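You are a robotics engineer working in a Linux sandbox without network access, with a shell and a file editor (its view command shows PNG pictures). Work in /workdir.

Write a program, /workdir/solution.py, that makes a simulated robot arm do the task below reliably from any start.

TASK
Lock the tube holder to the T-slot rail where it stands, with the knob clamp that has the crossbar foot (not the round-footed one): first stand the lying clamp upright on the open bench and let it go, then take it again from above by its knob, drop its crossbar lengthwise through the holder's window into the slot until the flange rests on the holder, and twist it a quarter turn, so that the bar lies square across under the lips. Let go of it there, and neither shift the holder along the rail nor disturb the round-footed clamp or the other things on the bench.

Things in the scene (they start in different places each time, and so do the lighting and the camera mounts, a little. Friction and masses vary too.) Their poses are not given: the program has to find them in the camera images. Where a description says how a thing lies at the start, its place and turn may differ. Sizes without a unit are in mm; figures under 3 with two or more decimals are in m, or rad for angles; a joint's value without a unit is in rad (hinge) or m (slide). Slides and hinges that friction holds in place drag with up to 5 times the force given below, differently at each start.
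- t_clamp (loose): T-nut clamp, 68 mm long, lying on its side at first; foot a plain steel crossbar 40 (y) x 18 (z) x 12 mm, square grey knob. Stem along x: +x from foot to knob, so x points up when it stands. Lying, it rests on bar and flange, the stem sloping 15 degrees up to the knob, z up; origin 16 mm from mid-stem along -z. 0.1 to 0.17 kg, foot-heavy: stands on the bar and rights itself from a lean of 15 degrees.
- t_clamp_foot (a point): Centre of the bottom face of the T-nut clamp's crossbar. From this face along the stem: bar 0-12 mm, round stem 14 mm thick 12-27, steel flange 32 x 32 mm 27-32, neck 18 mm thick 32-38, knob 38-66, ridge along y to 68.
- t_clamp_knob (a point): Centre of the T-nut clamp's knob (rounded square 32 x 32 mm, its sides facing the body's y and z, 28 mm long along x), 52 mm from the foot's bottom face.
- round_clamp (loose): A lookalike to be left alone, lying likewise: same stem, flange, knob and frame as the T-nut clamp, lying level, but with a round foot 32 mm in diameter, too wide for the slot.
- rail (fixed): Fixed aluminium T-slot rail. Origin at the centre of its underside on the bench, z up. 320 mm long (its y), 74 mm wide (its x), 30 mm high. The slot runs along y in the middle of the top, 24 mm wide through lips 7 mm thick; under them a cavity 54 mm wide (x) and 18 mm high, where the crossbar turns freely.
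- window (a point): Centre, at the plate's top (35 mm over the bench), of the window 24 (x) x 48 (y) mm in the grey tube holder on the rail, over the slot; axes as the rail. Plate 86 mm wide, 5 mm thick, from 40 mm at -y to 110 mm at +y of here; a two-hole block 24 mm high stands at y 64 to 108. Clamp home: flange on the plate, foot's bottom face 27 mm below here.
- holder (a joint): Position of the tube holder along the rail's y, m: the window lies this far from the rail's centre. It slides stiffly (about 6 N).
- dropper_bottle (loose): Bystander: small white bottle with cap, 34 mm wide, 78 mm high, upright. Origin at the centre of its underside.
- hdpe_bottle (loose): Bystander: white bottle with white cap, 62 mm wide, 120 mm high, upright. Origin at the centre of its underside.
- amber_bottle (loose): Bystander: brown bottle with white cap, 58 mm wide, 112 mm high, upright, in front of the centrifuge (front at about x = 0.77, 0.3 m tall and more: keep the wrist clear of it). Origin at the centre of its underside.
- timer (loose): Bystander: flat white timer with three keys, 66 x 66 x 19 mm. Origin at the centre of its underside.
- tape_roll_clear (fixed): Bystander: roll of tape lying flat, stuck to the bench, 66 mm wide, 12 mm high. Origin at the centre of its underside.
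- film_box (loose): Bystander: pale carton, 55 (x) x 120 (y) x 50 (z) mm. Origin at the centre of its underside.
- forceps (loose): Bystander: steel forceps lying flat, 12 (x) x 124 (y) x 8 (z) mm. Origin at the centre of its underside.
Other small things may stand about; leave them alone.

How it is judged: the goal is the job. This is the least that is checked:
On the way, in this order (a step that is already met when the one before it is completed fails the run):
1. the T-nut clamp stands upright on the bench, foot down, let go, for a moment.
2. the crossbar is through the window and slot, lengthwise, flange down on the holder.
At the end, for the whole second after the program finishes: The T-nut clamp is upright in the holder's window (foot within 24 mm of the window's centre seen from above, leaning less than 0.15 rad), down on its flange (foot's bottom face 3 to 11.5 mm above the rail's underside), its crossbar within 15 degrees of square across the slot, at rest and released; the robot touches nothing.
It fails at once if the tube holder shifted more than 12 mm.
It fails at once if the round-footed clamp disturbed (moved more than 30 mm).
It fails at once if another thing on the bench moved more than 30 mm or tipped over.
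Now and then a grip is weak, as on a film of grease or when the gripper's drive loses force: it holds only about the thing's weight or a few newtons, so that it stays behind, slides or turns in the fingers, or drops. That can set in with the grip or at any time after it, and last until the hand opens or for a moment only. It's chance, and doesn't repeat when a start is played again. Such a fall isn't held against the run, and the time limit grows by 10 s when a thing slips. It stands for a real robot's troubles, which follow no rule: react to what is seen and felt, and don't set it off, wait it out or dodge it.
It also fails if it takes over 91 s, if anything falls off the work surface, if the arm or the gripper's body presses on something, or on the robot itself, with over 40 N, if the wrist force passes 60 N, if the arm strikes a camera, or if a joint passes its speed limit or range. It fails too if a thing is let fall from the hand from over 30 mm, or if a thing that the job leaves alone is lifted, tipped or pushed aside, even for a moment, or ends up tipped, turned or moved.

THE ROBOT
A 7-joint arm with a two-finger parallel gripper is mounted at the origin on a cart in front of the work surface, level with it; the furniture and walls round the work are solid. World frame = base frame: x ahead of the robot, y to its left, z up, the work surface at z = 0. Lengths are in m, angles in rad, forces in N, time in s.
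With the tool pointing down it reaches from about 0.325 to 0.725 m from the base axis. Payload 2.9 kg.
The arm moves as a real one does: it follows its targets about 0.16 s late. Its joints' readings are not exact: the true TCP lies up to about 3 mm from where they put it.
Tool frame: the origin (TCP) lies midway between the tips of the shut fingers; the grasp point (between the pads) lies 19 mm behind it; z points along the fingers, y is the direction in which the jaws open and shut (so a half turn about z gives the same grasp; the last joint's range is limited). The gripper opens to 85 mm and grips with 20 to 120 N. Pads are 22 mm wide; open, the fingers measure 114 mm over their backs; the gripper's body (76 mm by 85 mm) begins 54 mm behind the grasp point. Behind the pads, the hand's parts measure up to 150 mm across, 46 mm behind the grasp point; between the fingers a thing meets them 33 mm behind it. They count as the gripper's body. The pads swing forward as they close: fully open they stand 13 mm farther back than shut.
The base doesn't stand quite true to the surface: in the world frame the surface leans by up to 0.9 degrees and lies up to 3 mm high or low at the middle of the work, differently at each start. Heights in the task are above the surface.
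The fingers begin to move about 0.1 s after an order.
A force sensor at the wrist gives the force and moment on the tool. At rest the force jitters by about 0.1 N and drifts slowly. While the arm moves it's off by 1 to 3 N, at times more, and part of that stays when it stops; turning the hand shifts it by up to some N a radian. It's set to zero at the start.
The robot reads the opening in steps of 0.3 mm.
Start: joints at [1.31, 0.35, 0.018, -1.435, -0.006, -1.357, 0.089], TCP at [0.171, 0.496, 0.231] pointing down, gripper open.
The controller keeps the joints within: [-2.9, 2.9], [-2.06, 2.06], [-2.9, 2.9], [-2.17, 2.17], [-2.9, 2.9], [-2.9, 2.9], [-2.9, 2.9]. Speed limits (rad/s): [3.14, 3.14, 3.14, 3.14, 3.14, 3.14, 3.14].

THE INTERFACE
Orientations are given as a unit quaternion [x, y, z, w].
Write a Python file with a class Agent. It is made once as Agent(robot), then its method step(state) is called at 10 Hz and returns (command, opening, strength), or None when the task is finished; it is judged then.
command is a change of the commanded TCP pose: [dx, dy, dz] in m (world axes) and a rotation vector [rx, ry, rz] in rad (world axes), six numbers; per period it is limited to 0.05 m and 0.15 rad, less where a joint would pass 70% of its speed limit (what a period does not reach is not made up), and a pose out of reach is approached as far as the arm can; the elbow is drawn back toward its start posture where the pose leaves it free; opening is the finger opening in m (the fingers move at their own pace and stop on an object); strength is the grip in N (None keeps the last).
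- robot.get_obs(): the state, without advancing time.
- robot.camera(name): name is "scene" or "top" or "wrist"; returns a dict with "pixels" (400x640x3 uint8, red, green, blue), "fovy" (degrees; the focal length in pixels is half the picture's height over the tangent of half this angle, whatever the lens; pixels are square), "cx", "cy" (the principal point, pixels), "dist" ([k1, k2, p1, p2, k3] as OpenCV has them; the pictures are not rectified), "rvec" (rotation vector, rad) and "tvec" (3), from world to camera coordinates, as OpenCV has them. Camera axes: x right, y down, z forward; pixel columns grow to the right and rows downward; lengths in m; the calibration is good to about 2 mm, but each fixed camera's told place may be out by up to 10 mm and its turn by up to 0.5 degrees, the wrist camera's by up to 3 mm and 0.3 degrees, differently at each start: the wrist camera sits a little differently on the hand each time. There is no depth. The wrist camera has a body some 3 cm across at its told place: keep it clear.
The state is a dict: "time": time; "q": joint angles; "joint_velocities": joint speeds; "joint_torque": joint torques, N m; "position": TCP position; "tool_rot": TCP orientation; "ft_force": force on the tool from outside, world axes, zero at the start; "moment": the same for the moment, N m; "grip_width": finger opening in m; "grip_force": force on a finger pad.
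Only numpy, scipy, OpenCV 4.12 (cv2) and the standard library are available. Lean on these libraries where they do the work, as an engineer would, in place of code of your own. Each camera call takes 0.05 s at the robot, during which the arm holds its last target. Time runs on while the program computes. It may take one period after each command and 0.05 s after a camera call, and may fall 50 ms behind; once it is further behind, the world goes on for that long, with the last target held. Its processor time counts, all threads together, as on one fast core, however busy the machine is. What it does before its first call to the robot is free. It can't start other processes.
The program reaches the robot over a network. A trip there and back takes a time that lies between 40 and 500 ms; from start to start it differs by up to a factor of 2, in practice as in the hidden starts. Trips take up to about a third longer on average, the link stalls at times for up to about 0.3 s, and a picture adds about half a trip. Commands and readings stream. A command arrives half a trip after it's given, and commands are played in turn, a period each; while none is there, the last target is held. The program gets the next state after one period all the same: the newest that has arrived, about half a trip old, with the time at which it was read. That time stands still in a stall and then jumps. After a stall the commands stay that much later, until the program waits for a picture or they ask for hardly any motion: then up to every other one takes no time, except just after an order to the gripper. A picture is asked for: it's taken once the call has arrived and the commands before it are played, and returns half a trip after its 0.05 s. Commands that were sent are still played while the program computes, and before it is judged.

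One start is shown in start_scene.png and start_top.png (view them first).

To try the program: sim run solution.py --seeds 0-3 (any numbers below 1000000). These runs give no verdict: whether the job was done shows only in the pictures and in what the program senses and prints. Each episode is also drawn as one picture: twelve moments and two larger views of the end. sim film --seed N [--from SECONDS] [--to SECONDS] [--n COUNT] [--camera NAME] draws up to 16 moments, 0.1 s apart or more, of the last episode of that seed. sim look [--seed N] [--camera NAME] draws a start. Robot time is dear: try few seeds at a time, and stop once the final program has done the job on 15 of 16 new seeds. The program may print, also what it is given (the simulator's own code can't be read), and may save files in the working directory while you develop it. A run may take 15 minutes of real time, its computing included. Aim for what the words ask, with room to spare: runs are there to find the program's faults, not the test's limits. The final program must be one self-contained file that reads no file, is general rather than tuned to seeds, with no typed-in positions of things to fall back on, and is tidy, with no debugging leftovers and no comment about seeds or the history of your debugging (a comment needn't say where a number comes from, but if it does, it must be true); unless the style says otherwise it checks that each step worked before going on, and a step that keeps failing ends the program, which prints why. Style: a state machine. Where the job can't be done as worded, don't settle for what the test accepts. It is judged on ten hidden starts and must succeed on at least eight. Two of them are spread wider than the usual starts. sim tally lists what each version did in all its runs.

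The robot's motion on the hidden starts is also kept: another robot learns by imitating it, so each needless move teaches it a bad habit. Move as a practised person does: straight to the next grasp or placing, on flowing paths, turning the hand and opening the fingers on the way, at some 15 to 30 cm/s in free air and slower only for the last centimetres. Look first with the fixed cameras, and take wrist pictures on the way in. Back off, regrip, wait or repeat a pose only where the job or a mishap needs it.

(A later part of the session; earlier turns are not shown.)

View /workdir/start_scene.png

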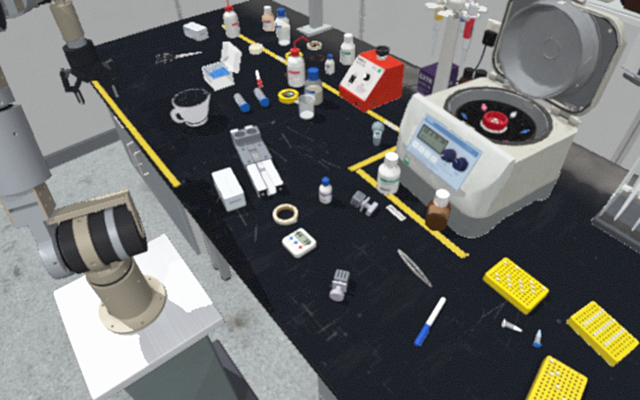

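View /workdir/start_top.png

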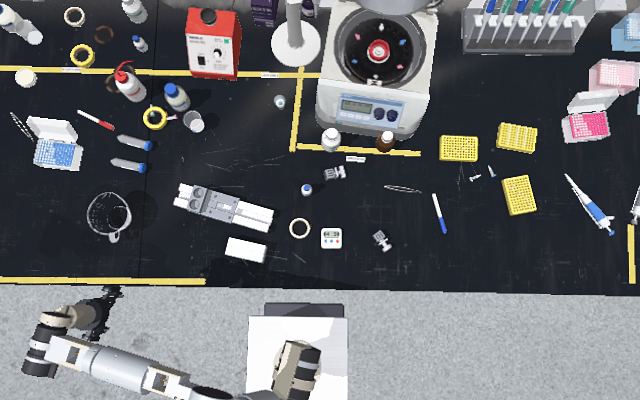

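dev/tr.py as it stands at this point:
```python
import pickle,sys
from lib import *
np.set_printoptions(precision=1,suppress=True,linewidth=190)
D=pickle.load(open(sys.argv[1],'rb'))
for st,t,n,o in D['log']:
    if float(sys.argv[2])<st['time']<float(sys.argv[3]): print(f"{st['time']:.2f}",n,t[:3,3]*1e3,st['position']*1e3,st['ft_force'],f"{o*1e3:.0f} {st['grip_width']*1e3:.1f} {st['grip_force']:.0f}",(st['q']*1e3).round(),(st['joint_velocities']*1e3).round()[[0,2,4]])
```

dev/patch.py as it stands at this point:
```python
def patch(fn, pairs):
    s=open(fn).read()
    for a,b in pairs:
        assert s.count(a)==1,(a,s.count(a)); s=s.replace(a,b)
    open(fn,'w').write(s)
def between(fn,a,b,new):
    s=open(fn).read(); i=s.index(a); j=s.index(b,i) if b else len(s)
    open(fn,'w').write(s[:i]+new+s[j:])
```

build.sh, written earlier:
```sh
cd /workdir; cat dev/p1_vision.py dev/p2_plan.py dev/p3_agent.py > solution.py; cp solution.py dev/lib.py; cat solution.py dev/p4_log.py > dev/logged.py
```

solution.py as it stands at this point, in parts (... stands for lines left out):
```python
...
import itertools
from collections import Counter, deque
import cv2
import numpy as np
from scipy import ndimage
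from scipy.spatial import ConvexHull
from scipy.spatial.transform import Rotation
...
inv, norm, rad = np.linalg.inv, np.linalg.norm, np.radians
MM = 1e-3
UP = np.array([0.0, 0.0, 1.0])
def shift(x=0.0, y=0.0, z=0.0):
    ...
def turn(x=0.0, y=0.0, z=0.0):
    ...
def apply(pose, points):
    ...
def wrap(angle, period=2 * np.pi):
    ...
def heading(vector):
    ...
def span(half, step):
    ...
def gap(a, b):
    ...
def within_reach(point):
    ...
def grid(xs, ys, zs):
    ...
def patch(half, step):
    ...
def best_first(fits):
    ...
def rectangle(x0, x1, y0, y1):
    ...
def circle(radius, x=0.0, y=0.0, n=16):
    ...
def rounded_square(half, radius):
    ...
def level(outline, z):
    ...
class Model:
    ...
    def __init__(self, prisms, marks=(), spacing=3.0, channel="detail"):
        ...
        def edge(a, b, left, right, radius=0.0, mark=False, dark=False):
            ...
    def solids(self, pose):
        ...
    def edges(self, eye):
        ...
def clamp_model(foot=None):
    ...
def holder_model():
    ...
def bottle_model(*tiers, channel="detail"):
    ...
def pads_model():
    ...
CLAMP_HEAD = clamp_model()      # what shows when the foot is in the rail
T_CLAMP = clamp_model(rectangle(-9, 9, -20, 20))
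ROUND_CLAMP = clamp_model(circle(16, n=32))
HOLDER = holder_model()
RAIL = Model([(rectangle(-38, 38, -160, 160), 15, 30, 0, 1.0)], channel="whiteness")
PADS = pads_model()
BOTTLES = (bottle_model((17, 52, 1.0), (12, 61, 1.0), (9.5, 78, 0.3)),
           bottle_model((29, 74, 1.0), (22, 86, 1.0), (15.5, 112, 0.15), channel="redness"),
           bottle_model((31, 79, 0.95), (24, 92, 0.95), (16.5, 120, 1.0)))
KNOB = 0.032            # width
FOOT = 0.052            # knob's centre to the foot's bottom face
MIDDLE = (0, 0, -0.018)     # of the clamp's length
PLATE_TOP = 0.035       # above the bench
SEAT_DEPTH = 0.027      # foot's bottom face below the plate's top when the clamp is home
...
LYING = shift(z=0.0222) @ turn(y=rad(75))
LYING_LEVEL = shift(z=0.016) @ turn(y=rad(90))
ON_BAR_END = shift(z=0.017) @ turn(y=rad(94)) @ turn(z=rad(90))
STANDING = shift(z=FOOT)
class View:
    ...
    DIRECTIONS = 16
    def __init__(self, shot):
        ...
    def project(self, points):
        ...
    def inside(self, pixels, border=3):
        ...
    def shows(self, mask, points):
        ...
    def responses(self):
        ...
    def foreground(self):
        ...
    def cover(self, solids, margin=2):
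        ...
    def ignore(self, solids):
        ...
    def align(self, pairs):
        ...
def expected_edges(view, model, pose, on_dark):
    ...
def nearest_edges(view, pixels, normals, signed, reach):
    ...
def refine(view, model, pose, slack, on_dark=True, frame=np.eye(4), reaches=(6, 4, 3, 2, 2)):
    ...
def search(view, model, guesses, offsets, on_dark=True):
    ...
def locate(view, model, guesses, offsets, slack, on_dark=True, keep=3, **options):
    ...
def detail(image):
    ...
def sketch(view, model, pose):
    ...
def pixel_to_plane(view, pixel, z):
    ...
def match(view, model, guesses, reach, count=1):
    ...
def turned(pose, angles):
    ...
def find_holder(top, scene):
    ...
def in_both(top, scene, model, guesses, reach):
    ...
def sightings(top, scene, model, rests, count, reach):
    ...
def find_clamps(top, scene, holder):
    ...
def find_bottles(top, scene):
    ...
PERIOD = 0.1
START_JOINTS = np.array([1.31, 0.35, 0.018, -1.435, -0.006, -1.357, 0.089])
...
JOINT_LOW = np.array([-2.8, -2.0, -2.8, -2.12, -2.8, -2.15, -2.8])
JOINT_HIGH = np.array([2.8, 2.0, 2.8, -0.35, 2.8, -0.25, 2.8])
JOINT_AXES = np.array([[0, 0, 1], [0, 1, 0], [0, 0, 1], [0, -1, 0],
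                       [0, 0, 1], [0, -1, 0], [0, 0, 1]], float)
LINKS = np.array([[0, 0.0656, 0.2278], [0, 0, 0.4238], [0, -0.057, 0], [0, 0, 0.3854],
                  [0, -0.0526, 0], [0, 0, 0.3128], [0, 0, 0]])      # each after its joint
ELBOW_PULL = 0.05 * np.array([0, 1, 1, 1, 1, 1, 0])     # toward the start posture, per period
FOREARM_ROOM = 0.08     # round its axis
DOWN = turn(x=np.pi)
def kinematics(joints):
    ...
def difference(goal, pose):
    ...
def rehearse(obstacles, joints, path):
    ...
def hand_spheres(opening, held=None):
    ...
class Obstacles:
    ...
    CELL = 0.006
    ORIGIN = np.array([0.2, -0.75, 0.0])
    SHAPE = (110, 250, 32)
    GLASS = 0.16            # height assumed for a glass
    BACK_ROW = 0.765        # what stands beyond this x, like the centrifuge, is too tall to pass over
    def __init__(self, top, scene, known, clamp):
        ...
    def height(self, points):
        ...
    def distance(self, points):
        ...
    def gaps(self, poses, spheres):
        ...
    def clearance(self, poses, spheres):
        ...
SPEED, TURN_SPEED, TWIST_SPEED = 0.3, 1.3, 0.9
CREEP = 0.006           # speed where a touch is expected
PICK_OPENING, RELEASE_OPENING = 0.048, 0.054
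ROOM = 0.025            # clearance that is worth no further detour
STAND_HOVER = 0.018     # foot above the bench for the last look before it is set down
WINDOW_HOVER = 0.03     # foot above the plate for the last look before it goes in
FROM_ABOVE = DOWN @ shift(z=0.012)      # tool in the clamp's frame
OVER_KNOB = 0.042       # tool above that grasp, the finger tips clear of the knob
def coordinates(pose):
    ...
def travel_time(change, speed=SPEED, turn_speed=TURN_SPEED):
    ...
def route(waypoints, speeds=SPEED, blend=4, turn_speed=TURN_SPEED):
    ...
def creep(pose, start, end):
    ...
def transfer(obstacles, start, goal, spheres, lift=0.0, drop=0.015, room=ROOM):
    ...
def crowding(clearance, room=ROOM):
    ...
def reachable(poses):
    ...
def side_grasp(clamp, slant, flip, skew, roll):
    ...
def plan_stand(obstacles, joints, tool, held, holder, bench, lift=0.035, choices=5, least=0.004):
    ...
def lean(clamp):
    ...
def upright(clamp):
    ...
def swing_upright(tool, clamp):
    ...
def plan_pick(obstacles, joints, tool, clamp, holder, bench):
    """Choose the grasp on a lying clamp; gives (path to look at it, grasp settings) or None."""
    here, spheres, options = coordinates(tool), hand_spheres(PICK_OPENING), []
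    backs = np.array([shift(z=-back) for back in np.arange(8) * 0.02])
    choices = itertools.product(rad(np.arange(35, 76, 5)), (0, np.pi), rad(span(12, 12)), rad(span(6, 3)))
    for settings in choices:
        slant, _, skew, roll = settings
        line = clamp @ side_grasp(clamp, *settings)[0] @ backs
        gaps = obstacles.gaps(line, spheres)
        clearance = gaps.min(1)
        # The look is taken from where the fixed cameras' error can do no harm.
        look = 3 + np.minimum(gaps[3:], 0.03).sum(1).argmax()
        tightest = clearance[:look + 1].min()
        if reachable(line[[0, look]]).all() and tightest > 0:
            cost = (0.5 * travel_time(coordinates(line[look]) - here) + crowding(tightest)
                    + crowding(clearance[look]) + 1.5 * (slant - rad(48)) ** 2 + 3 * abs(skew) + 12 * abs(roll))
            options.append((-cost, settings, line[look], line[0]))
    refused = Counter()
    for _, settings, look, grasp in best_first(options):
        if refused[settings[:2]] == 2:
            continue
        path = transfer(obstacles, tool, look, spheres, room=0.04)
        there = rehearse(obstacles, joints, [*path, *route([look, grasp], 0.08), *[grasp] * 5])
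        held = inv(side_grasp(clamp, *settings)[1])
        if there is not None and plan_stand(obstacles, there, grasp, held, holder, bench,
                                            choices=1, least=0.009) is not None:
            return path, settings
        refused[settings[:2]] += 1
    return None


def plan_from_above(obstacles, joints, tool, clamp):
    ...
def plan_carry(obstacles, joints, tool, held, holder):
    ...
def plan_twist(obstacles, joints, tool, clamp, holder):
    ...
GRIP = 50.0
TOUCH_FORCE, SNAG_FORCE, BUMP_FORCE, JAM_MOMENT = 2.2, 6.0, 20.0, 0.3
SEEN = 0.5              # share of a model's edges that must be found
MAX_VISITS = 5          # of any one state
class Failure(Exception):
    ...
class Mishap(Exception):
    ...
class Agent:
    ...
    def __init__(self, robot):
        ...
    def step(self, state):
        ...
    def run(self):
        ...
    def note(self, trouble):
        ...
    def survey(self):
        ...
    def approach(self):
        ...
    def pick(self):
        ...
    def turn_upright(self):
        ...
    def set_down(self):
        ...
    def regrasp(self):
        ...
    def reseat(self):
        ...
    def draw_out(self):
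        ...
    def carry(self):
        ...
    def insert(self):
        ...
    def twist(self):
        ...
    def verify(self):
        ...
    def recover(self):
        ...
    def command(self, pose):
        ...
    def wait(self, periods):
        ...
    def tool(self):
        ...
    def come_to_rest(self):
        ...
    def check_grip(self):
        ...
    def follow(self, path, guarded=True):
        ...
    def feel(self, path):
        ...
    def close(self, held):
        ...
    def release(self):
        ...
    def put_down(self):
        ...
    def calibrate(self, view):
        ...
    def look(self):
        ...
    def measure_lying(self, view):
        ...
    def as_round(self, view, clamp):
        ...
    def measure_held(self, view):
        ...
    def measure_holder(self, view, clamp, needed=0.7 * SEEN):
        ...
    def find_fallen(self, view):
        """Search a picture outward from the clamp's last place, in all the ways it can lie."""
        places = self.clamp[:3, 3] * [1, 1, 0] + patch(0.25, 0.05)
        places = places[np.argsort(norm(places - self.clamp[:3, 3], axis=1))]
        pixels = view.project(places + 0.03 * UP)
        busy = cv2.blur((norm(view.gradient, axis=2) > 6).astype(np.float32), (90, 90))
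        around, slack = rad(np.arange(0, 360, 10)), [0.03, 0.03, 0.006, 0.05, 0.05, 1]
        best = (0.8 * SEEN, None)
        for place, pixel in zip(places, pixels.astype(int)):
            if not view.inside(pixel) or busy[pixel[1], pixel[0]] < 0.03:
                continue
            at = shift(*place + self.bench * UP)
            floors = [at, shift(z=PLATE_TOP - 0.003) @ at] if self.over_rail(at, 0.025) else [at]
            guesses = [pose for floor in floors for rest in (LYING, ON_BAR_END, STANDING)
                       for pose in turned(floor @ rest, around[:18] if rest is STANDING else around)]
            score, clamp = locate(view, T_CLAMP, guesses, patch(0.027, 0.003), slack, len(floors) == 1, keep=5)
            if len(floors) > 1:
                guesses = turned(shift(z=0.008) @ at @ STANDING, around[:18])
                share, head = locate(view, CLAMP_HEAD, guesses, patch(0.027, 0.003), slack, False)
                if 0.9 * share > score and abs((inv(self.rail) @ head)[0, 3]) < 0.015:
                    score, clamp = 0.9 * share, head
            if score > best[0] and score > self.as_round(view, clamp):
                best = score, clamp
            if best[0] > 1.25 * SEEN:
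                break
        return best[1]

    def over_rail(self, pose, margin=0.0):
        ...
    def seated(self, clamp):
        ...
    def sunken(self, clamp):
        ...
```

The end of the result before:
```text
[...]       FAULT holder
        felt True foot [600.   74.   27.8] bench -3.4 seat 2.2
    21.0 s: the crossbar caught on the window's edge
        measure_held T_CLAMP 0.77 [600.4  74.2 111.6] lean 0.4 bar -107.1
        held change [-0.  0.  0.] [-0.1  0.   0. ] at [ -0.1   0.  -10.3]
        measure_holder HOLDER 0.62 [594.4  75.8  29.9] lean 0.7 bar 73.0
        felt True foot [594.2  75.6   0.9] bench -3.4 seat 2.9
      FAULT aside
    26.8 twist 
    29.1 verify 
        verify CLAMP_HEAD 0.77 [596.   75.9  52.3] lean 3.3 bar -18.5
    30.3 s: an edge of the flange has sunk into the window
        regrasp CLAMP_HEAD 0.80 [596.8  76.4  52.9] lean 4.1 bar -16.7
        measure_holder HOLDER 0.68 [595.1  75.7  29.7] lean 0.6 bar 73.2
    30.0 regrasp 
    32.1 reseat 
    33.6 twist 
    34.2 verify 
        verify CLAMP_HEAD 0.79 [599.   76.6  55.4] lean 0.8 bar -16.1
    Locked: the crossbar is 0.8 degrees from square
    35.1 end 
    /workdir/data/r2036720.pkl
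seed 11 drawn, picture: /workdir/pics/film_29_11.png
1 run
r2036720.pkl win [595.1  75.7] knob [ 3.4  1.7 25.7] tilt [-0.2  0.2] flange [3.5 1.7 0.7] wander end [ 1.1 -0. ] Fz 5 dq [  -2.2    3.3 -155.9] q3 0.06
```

```bash
cd /workdir && python3 dev/tr.py data/r2036720.pkl 31.6 34.8 | cut -c1-85
```

```text
31.71 regrasp [596.8  76.4  40.9] [597.8  80.1  52.9] [-0.1  1.5  0.1] 0 54.1 0 [   8
31.83 regrasp [596.8  76.4  40.9] [597.   80.1  45.2] [-0.1  0.2  0. ] 0 54.1 0 [   8
31.93 regrasp [596.8  76.4  40.9] [597.   78.8  43. ] [-0.2 -0.3  0.2] 0 54.1 0 [   9
32.02 regrasp [596.8  76.4  40.9] [597.   77.   41.9] [0.1 0.3 0.1] 0 44.5 0 [   92. 
32.13 reseat [596.8  76.4  41.1] [596.9  75.4  41.9] [ 1.1 -0.2  1.8] 0 32.1 50 [   9
32.22 reseat [596.8  76.4  41.8] [596.8  75.4  41.8] [-0.   0.1  8.7] 0 32.1 51 [   9
32.33 reseat [596.8  76.4  43. ] [596.7  75.4  41.8] [ 1.1 -0.1  7.8] 0 32.1 51 [  10
32.45 reseat [596.8  76.4  44.3] [596.7  75.4  41.8] [ 1.5 -0.   7.9] 0 32.1 51 [  10
32.55 reseat [596.7  76.4  45.3] [596.7  75.4  41.8] [ 1.6 -0.   6.9] 0 32.1 51 [  10
32.64 reseat [596.5  76.5  45.8] [596.7  75.4  41.9] [ 2.1 -0.2  5. ] 0 32.1 51 [  10
32.74 reseat [596.3  76.6  45.9] [596.7  75.4  41.9] [ 1.8 -0.6  1.6] 0 32.1 50 [  11
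32.85 reseat [596.   76.6  45.9] [596.6  75.3  42.4] [ 3.  -1.  -1.8] 0 32.1 50 [  11
32.95 reseat [595.8  76.7  45.8] [596.5  75.4  43.4] [ 2.9 -1.2 -1.6] 0 32.1 50 [  11
33.05 reseat [595.6  76.8  45.3] [594.8  76.2  43.7] [-0.5 -0.3  0.6] 0 32.1 49 [  11
33.14 reseat [595.5  76.8  44.3] [594.7  76.9  43.9] [-0.4 -0.1 -1.2] 0 32.1 49 [  12
33.24 reseat [595.5  76.8  43. ] [594.9  76.8  44.2] [-0.3 -0.3 -1.2] 0 32.1 49 [  12
33.33 reseat [595.5  76.8  41.8] [594.8  76.8  44.3] [-0.2 -0.2 -2.2] 0 32.1 49 [  12
33.43 reseat [595.5  76.8  41.1] [594.8  76.8  44.3] [ 0.1 -0.1 -2.6] 0 32.1 49 [  12
33.55 reseat [595.5  76.8  40.9] [594.5  76.7  44.3] [-0.3  0.  -2.7] 0 32.1 49 [  12
33.62 twist [595.6  76.8  40.9] [594.5  76.7  44.3] [-0.2  0.1 -3.1] 0 32.1 49 [  130
33.73 twist [595.7  76.8  40.9] [594.8  76.7  44.3] [-0.9  0.  -3.8] 0 32.1 49 [  132
33.85 twist [595.7  76.8  40.9] [595.9  76.7  44.2] [-0.2 -0.2 -1.7] 0 32.1 49 [  134
33.90 twist [595.6  76.9  40.9] [596.2  76.6  44. ] [ 0.2 -0.2 -0.8] 0 32.1 50 [  134
34.05 twist [595.5  76.9  41.3] [596.3  76.5  43.6] [-1.7 -0.2  5.8] 0 32.1 49 [  137
34.15 twist [595.4  76.9  41.7] [596.5  76.6  43.5] [-2.2 -0.3  7.5] 0 32.1 49 [  138
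34.25 verify [595.4  76.9  41.7] [596.5  76.6  43.5] [-2.2 -0.2  7.5] 54 32.1 49 [  1
34.31 verify [595.4  76.9  41.7] [596.6  76.6  43.5] [-2.  -0.2  7.3] 54 32.1 49 [  1
34.44 verify [595.4  76.9  41.7] [596.5  76.6  43.5] [-1.6 -0.2  6.2] 54 32.1 49 [  1
34.52 verify [595.4  76.9  41.7] [596.5  76.6  43.6] [-1.2 -0.4  5.2] 54 32.1 49 [  1
34.64 verify [595.4  76.9  44.6] [596.2  76.8  43. ] [-0.4 -0.3 -0.1] 54 40.4 0 [  14
34.73 verify [595.4  76.9  55.1] [595.9  76.9  42.5] [-0.2 -0.1  0.1] 54 52.6 0 [  14
34.73 verify [595.4  76.9  70.3] [595.9  76.9  42.5] [-0.2 -0.1  0.1] 54 52.6 0 [  14
```

```bash
cd /workdir && mv data/r*.pkl data/old/; awk 'length>110{print FILENAME": "FNR": "length": "$0}' dev/p[123]_*.py; wc -l solution.py; python3 - <<'E'
import ast,re
s=open('solution.py').read(); t=ast.parse(s)
names=set()
for n in ast.walk(t):
    if isinstance(n,(ast.FunctionDef,ast.ClassDef)): names.add(n.name)
    if isinstance(n,ast.Name) and isinstance(n.ctx,ast.Store): names.add(n.id)
    if isinstance(n,ast.Attribute) and isinstance(n.ctx,ast.Store): names.add(n.attr)
    if isinstance(n,ast.alias): names.add(n.asname or n.name)
    if isinstance(n,ast.arg): names.add(n.arg)
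print([n for n in names if len(re.findall(r'\b'+re.escape(n)+r'\b',s))<2])
E
grep -n -i -e seed -e 'open(' -e pickle -e debug solution.py; sed -n '/def regrasp/,/def recover/p' solution.py
```

```text
dev/p2_plan.py: 133: 112:         return np.minimum(things, ndimage.map_coordinates(self.to_back_row, index[:2], order=1, mode="nearest"))
dev/p2_plan.py: 321: 112:                     + crowding(clearance[look]) + 1.5 * (slant - rad(48)) ** 2 + 3 * abs(skew) + 12 * abs(roll))
dev/p3_agent.py: 393: 111:         yield from self.feel(np.r_[route([self.target, shift(z=start) @ base], 0.1), creep(base, start, 0.02)])
dev/p3_agent.py: 475: 111:             score, clamp = locate(view, T_CLAMP, guesses, patch(0.027, 0.003), slack, len(floors) == 1, keep=5)
1397 solution.py
[]
    def regrasp(self):
        """From just above the knob: check that the clamp stands, then take it."""
        view = self.look()
        on_bench = not self.over_rail(self.clamp)
        tip = 0.008 if on_bench else 0.05
        score, clamp = locate(view, T_CLAMP if on_bench else CLAMP_HEAD, turned(self.clamp, rad(span(8, 8))),
                              patch(0.014, 0.001), [0.02, 0.02, 0.002, tip, tip, 1], on_bench)
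        if score < (SEEN if on_bench else 0.8 * SEEN):
            raise Mishap("the clamp does not stand here")
        self.clamp = clamp
        self.has_stood |= on_bench
        if not on_bench:
            self.measure_holder(view, clamp)
        grasps = [upright(clamp) @ turn(z=quarter * np.pi / 2) @ FROM_ABOVE for quarter in range(4)]
        grasp = max(grasps, key=lambda pose: pose[:3, 0] @ self.target[:3, 0])
        yield from self.follow(route([self.target, shift(z=0.03) @ grasp, grasp], 0.1, blend=3))
        yield from self.close(inv(grasp) @ upright(clamp))
        if self.has_stood and self.seated(clamp):
            return self.reseat if self.sunken(clamp) else self.twist
        return self.carry if on_bench else self.draw_out

    def reseat(self):
        """Lift the flange's edge out of the window and rest it over the slot's middle."""
        aside = (inv(self.holder) @ self.clamp)[0, 3]
        goal, raised = shift(*-aside * self.holder[:3, 0]) @ self.target, shift(z=0.005)
        yield from self.follow(route([self.target, raised @ self.target, raised @ goal, goal],
                                     [0.015, 0.003, 0.015]))
        return self.twist

    def draw_out(self):
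        """Lift a fallen clamp off the rail; a foot down in the slot is first lined up with it."""
        start, local = self.target, inv(self.holder) @ upright(self.clamp)
        if local[2, 3] < FOOT - 0.015:
            lengthwise = turn(z=0 if local[0, 0] > 0 else np.pi)
            start = self.holder @ shift(0, *local[1:3, 3]) @ lengthwise @ inv(self.held)
            lining_up = route([self.target, shift(z=0.003) @ start], CREEP, turn_speed=TWIST_SPEED)
            for pose in [*lining_up, *creep(start, 0.003, 0.018)]:
                yield self.command(pose)
                self.check_grip()
                if self.state["ft_force"][2] < -SNAG_FORCE:
                    yield from self.follow(route([self.target, start], blend=1))
                    yield from self.release()
                    raise Mishap("the crossbar snags under a lip")
        yield from self.follow(route([self.target, shift(z=0.035) @ start], 0.05))
        return self.carry if self.has_stood else self.turn_upright

    def carry(self):
        path = plan_carry(self.obstacles, self.state["q"], self.target, self.held, self.holder)
        if path is None:
            raise Failure("the window is out of reach")
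        yield from self.follow(path)
        return self.insert

    def insert(self):
        """Measure clamp and window in one picture, then lower the clamp until its flange rests."""
        yield from self.wait(1)
        view = self.look()
        self.measure_held(view)
        if not self.measure_holder(view, view.pose @ inv(self.mount) @ self.held, 0.5 * SEEN):
            raise Failure("can't see the holder under the hand")
        flips = [self.holder @ shift(z=FOOT) @ turn(z=flip) @ inv(self.held) for flip in (0, np.pi)]
        entry = max(flips, key=lambda pose: pose[:3, 1] @ self.target[:3, 1])
        if lean(self.clamp) > rad(10):
            self.note("the clamp has turned in the fingers")
            yield from self.follow(route([self.target, shift(z=WINDOW_HOVER) @ entry]))
            return self.insert
        seat = shift(*-SEAT_DEPTH * self.holder[:3, 2]) @ entry
        touched = yield from self.feel(np.r_[
            route([self.target, shift(z=0.014) @ entry, shift(z=0.003) @ entry], [0.1, 0.04], blend=3),
            creep(entry, 0.003, -0.005),
            route([shift(z=-0.005) @ entry, shift(z=0.003) @ seat], 0.04, blend=2),
            creep(seat, 0.003, -0.006)])
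        if touched and self.target[2, 3] > seat[2, 3] + 0.006:
            self.note("the crossbar caught on the window's edge")
            yield from self.follow(route([self.target, shift(z=WINDOW_HOVER) @ entry], 0.08))
            yield from self.come_to_rest()
            return self.insert
        if not touched:
            self.note("felt no holder under the flange; the clamp may have slid in the fingers")
            return self.verify
        return self.twist

    def twist(self):
        """Turn the crossbar square, easing the load off the flange and keeping it from wandering."""
        start, moment, trim = self.target, self.state["moment"][2], np.zeros(3)
        path = plan_twist(self.obstacles, self.state["q"], start, start @ self.held, self.holder)
        if path is None:
            raise Failure("the wrist can't make the quarter turn")
        for period, pose in enumerate([*path, *[path[-1]] * 25]):
            stray = self.state["position"] - pose[:3, 3]
            if period >= len(path) and abs(stray @ self.holder[:3, 0]) < 0.0025:
                break
            # The rise is slow: the bar has only 3 mm of play to pass under the lips.
            rise = 0.0004 if self.state["ft_force"][2] > TOUCH_FORCE else 0
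            trim = np.clip(trim + [*-0.1 * stray[:2], rise], -0.0045, 0.0045)
            yield self.command(shift(*trim) @ pose)
            self.check_grip()
            if abs(self.state["moment"][2] - moment) > JAM_MOMENT:
                self.note("the crossbar jams in the slot")
                yield from self.follow(route([self.target, start], blend=2))
                yield from self.come_to_rest()
                yield from self.feel(creep(start, 0, -0.01))
                return self.twist
        return self.verify

    def verify(self):
        """Let go, rise clear of the knob and check that the clamp is home, flat and square."""
        yield from self.release()
        yield from self.follow(swing_upright(self.target, self.clamp))
        view = self.look()
        home = upright(self.clamp)
        home[2, 3] = self.holder[2, 3] + FOOT - SEAT_DEPTH
        score, self.clamp = locate(view, CLAMP_HEAD, turned(home, rad(np.arange(-90, 90, 10))),
                                   patch(0.012, 0.001), [0.02, 0.02, 0.01, 0.02, 0.02, 1], on_dark=False)
        if score < 0.8 * SEEN or not self.seated(self.clamp):
            raise Mishap("the clamp is not down in the window")
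        askew = abs(wrap(heading(self.clamp[:3, 1]) - heading(self.holder[:3, 0]), np.pi))
        if askew > rad(7):
            self.note(f"the crossbar is {np.degrees(askew):.0f} degrees from square")
            return self.regrasp
        if self.sunken(self.clamp):
            self.note("an edge of the flange has sunk into the window")
            return self.regrasp
        print(f"Locked: the crossbar is {np.degrees(askew):.1f} degrees from square")
        return None

    def recover(self):
```

```bash
cd /workdir && python3 - <<'E'
import sys; sys.path.insert(0,'dev')
from patch import *
patch('dev/p2_plan.py',[
("""        return np.minimum(things, ndimage.map_coordinates(self.to_back_row, index[:2], order=1, mode="nearest"))
""","""        back_row = ndimage.map_coordinates(self.to_back_row, index[:2], order=1, mode="nearest")
        return np.minimum(things, back_row)
"""),
("""            cost = (0.5 * travel_time(coordinates(line[look]) - here) + crowding(tightest)
                    + crowding(clearance[look]) + 1.5 * (slant - rad(48)) ** 2 + 3 * abs(skew) + 12 * abs(roll))
""","""            awkward = 1.5 * (slant - rad(48)) ** 2 + 3 * abs(skew) + 12 * abs(roll)
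            cost = (0.5 * travel_time(coordinates(line[look]) - here) + awkward
                    + crowding(tightest) + crowding(clearance[look]))
""")])
patch('dev/p3_agent.py',[
("""        yield from self.feel(np.r_[route([self.target, shift(z=start) @ base], 0.1), creep(base, start, 0.02)])
""","""        yield from self.feel(np.r_[route([self.target, shift(z=start) @ base], 0.1),
                                   creep(base, start, 0.02)])
"""),
("""            score, clamp = locate(view, T_CLAMP, guesses, patch(0.027, 0.003), slack, len(floors) == 1, keep=5)
""","""            score, clamp = locate(view, T_CLAMP, guesses, tile, slack, len(floors) == 1, keep=5)
"""),
("guesses, patch(0.027, 0.003), slack, False)","guesses, tile, slack, False)"),
("        best = (0.8 * SEEN, None)\n","        tile, best = patch(0.027, 0.003), (0.8 * SEEN, None)\n"),
])
E
sh dev/build.sh; md5sum solution.py; sim run solution.py --seeds 100-103; sim tally | tail -2
```

```text
7939266c44e1d875674d2f476eca9a70  solution.py
seed 100: ran (26.56 s, 0.57 s of it while the program computed)
  peaks (forces smoothed over 0.04 s; joint_speed as a share of its limit): {'wrist_N': 13.6, 'joint_speed': 0.49}
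  printed:
    Locked: the crossbar is 0.6 degrees from square
seed 101: ran (25.28 s, 0.62 s of it while the program computed)
  peaks (forces smoothed over 0.04 s; joint_speed as a share of its limit): {'wrist_N': 12.46, 'joint_speed': 0.49}
  printed:
    Locked: the crossbar is 0.8 degrees from square
seed 102: ran (8.39 s, 0.81 s of it while the program computed)
  peaks (forces smoothed over 0.04 s; joint_speed as a share of its limit): {'wrist_N': 11.29, 'joint_speed': 0.2}
  printed:
    Giving up in turn_upright: no free spot to stand the clamp on
seed 103: ran (26.22 s, 0.81 s of it while the program computed)
  peaks (forces smoothed over 0.04 s; joint_speed as a share of its limit): {'wrist_N': 16.61, 'joint_speed': 0.6}
  printed:
    Locked: the crossbar is 1.3 degrees from square
seed 100 drawn, picture: /workdir/pics/film_33_100.png
seed 101 drawn, picture: /workdir/pics/film_33_101.png
seed 102 drawn, picture: /workdir/pics/film_33_102.png
seed 103 drawn, picture: /workdir/pics/film_33_103.png
4 run
version 20, dev/faulty.py: 1 runs, on seeds 11; peak wrist force 19 N, highest fall 0 mm, largest shift of a thing to be left alone 0 mm
version 21, solution.py as it stands: 4 runs, on seeds 100-103; peak wrist force 17 N, highest fall 0 mm, largest shift of a thing to be left alone 0 mm
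```

View /workdir/pics/film_33_102.png

```bash
cd /workdir && cat dev/t8.py; sim run dev/logged.py --seeds 102
```

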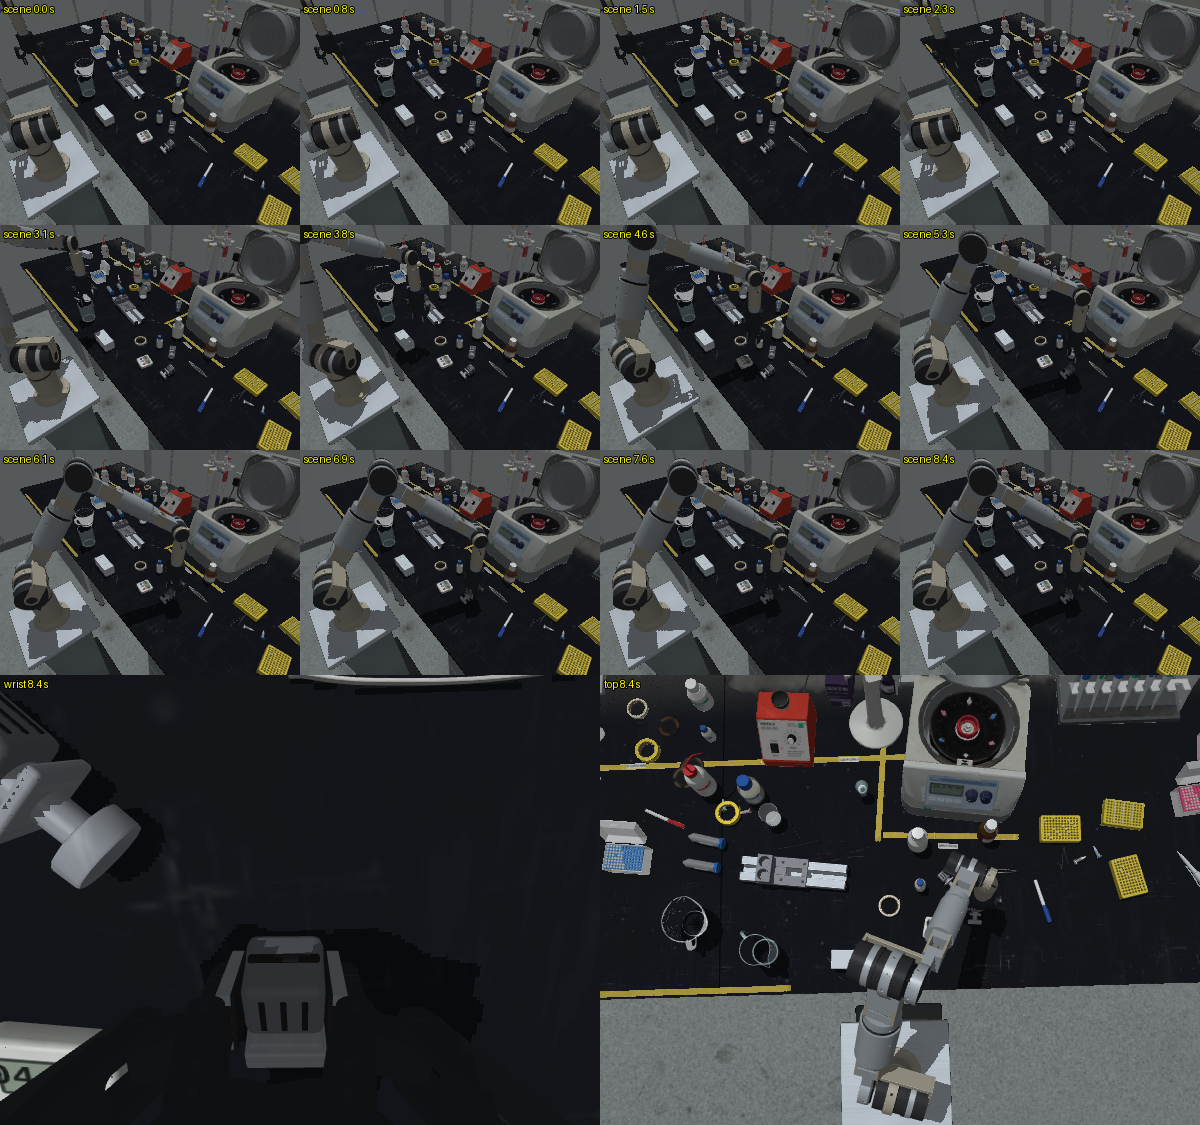

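```text
import os;os.environ['OPENBLAS_NUM_THREADS']='1'
import pickle,time,sys,multiprocessing as mp
from lib import *
np.set_printoptions(precision=2,suppress=True,linewidth=170)
D=pickle.load(open('data/looks.pkl','rb'))
def one(s):
    top,sc=View(D['top',s]),View(D['scene',s]);rail,h=find_holder(top,sc);c0=find_clamps(top,sc,h)[0]
    ob=Obstacles(top,sc,[(RAIL,rail),(HOLDER,h)]+find_bottles(top,sc),c0);R=[];tool=kinematics(START_JOINTS)[0]
    for k,m in enumerate(turned(c0@shift(*MIDDLE),rad(np.arange(0,360,60)))):
        c=m@inv(shift(*MIDDLE));t=time.process_time();r=plan_pick(ob,START_JOINTS,tool,c,h,0);t=time.process_time()-t;tag=f'{s} {k} {c[:2,3]} {np.degrees(heading(c[:3,2])):.0f} t {t:.1f}'
        if r is None: print(tag,'NOPICK');continue
        p1,st=r;g,g2=side_grasp(c,*st);g=c@g;held=inv(g2);q=rehearse(ob,START_JOINTS,[*p1,*[p1[-1]]*4,*route([p1[-1],g],.12),*[g]*5])
        if q is None: print(tag,'dwell');continue
        p2=plan_stand(ob,q,g,held,h,0)
        if p2 is None: print(tag,'NOSTAND');continue
        d=shift(z=-STAND_HOVER)@p2[-1];sw=swing_upright(d,d@held);e=shift(z=-OVER_KNOB)@sw[-1];q=rehearse(ob,q,[*p2,*[d]*20,*sw,*route([sw[-1],e],.1),*[e]*8])
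        if q is None: print(tag,'dwell2');continue
        h2=inv(e)@d@held;p3=plan_carry(ob,q,e,h2,h)
        if p3 is None: print(tag,'NOCARRY');continue
        f=shift(z=-.057)@p3[-1];q=rehearse(ob,q,[*p3,*route([p3[-1],f],.02)]);p4=plan_twist(ob,q,f,f@h2,h)
        if p4 is None: print(tag,'NOTWIST');continue
        cl=np.array([ob.clearance(p,sp).min() for p,sp in((p1,hand_spheres(.048)),(g,hand_spheres(.048)),(p2,hand_spheres(KNOB,held)),(sw,hand_spheres(.054)),(p3,hand_spheres(KNOB,h2)))])*1e3
        if cl.min()<8 or cl[0]<18 or t>2: print(tag,np.degrees(st),cl.round(),len(p1),len(p2),len(p3))
        R.append(np.r_[cl,len(p1),len(p2),len(p3),p2[:,2,3].max(),p3[:,2,3].max(),t])
    return R,cv2.applyColorMap(np.uint8(np.clip(ob.heights/.16,0,1)*255),cv2.COLORMAP_TURBO)[::-1,::-1]
O=mp.Pool(4).map(one,range(48));R=np.array(sum([o[0] for o in O],[]));print(len(R),'\n',np.percentile(R,[2,10,50,90,98],axis=0))
from viz import *;sheet([o[1] for o in O],6)
seed 102: ran (8.39 s, 0.85 s of it while the program computed)
  peaks (forces smoothed over 0.04 s; joint_speed as a share of its limit): {'wrist_N': 11.29, 'joint_speed': 0.2}
  printed:
    0.0 approach [70.  0.  0.  0.]
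        measure_lying T_CLAMP 0.80 [ 483.  -253.7   16.8] lean 74.9 bar 84.3
        as_round ROUND_CLAMP 0.46 [ 479.5 -253.6   16.6] lean 90.2 bar 86.3
    5.0 pick 
    Giving up in turn_upright: no free spot to stand the clamp on
    6.7 end 
    /workdir/data/r2066253.pkl
seed 102 drawn, picture: /workdir/pics/film_34_102.png
1 run
```

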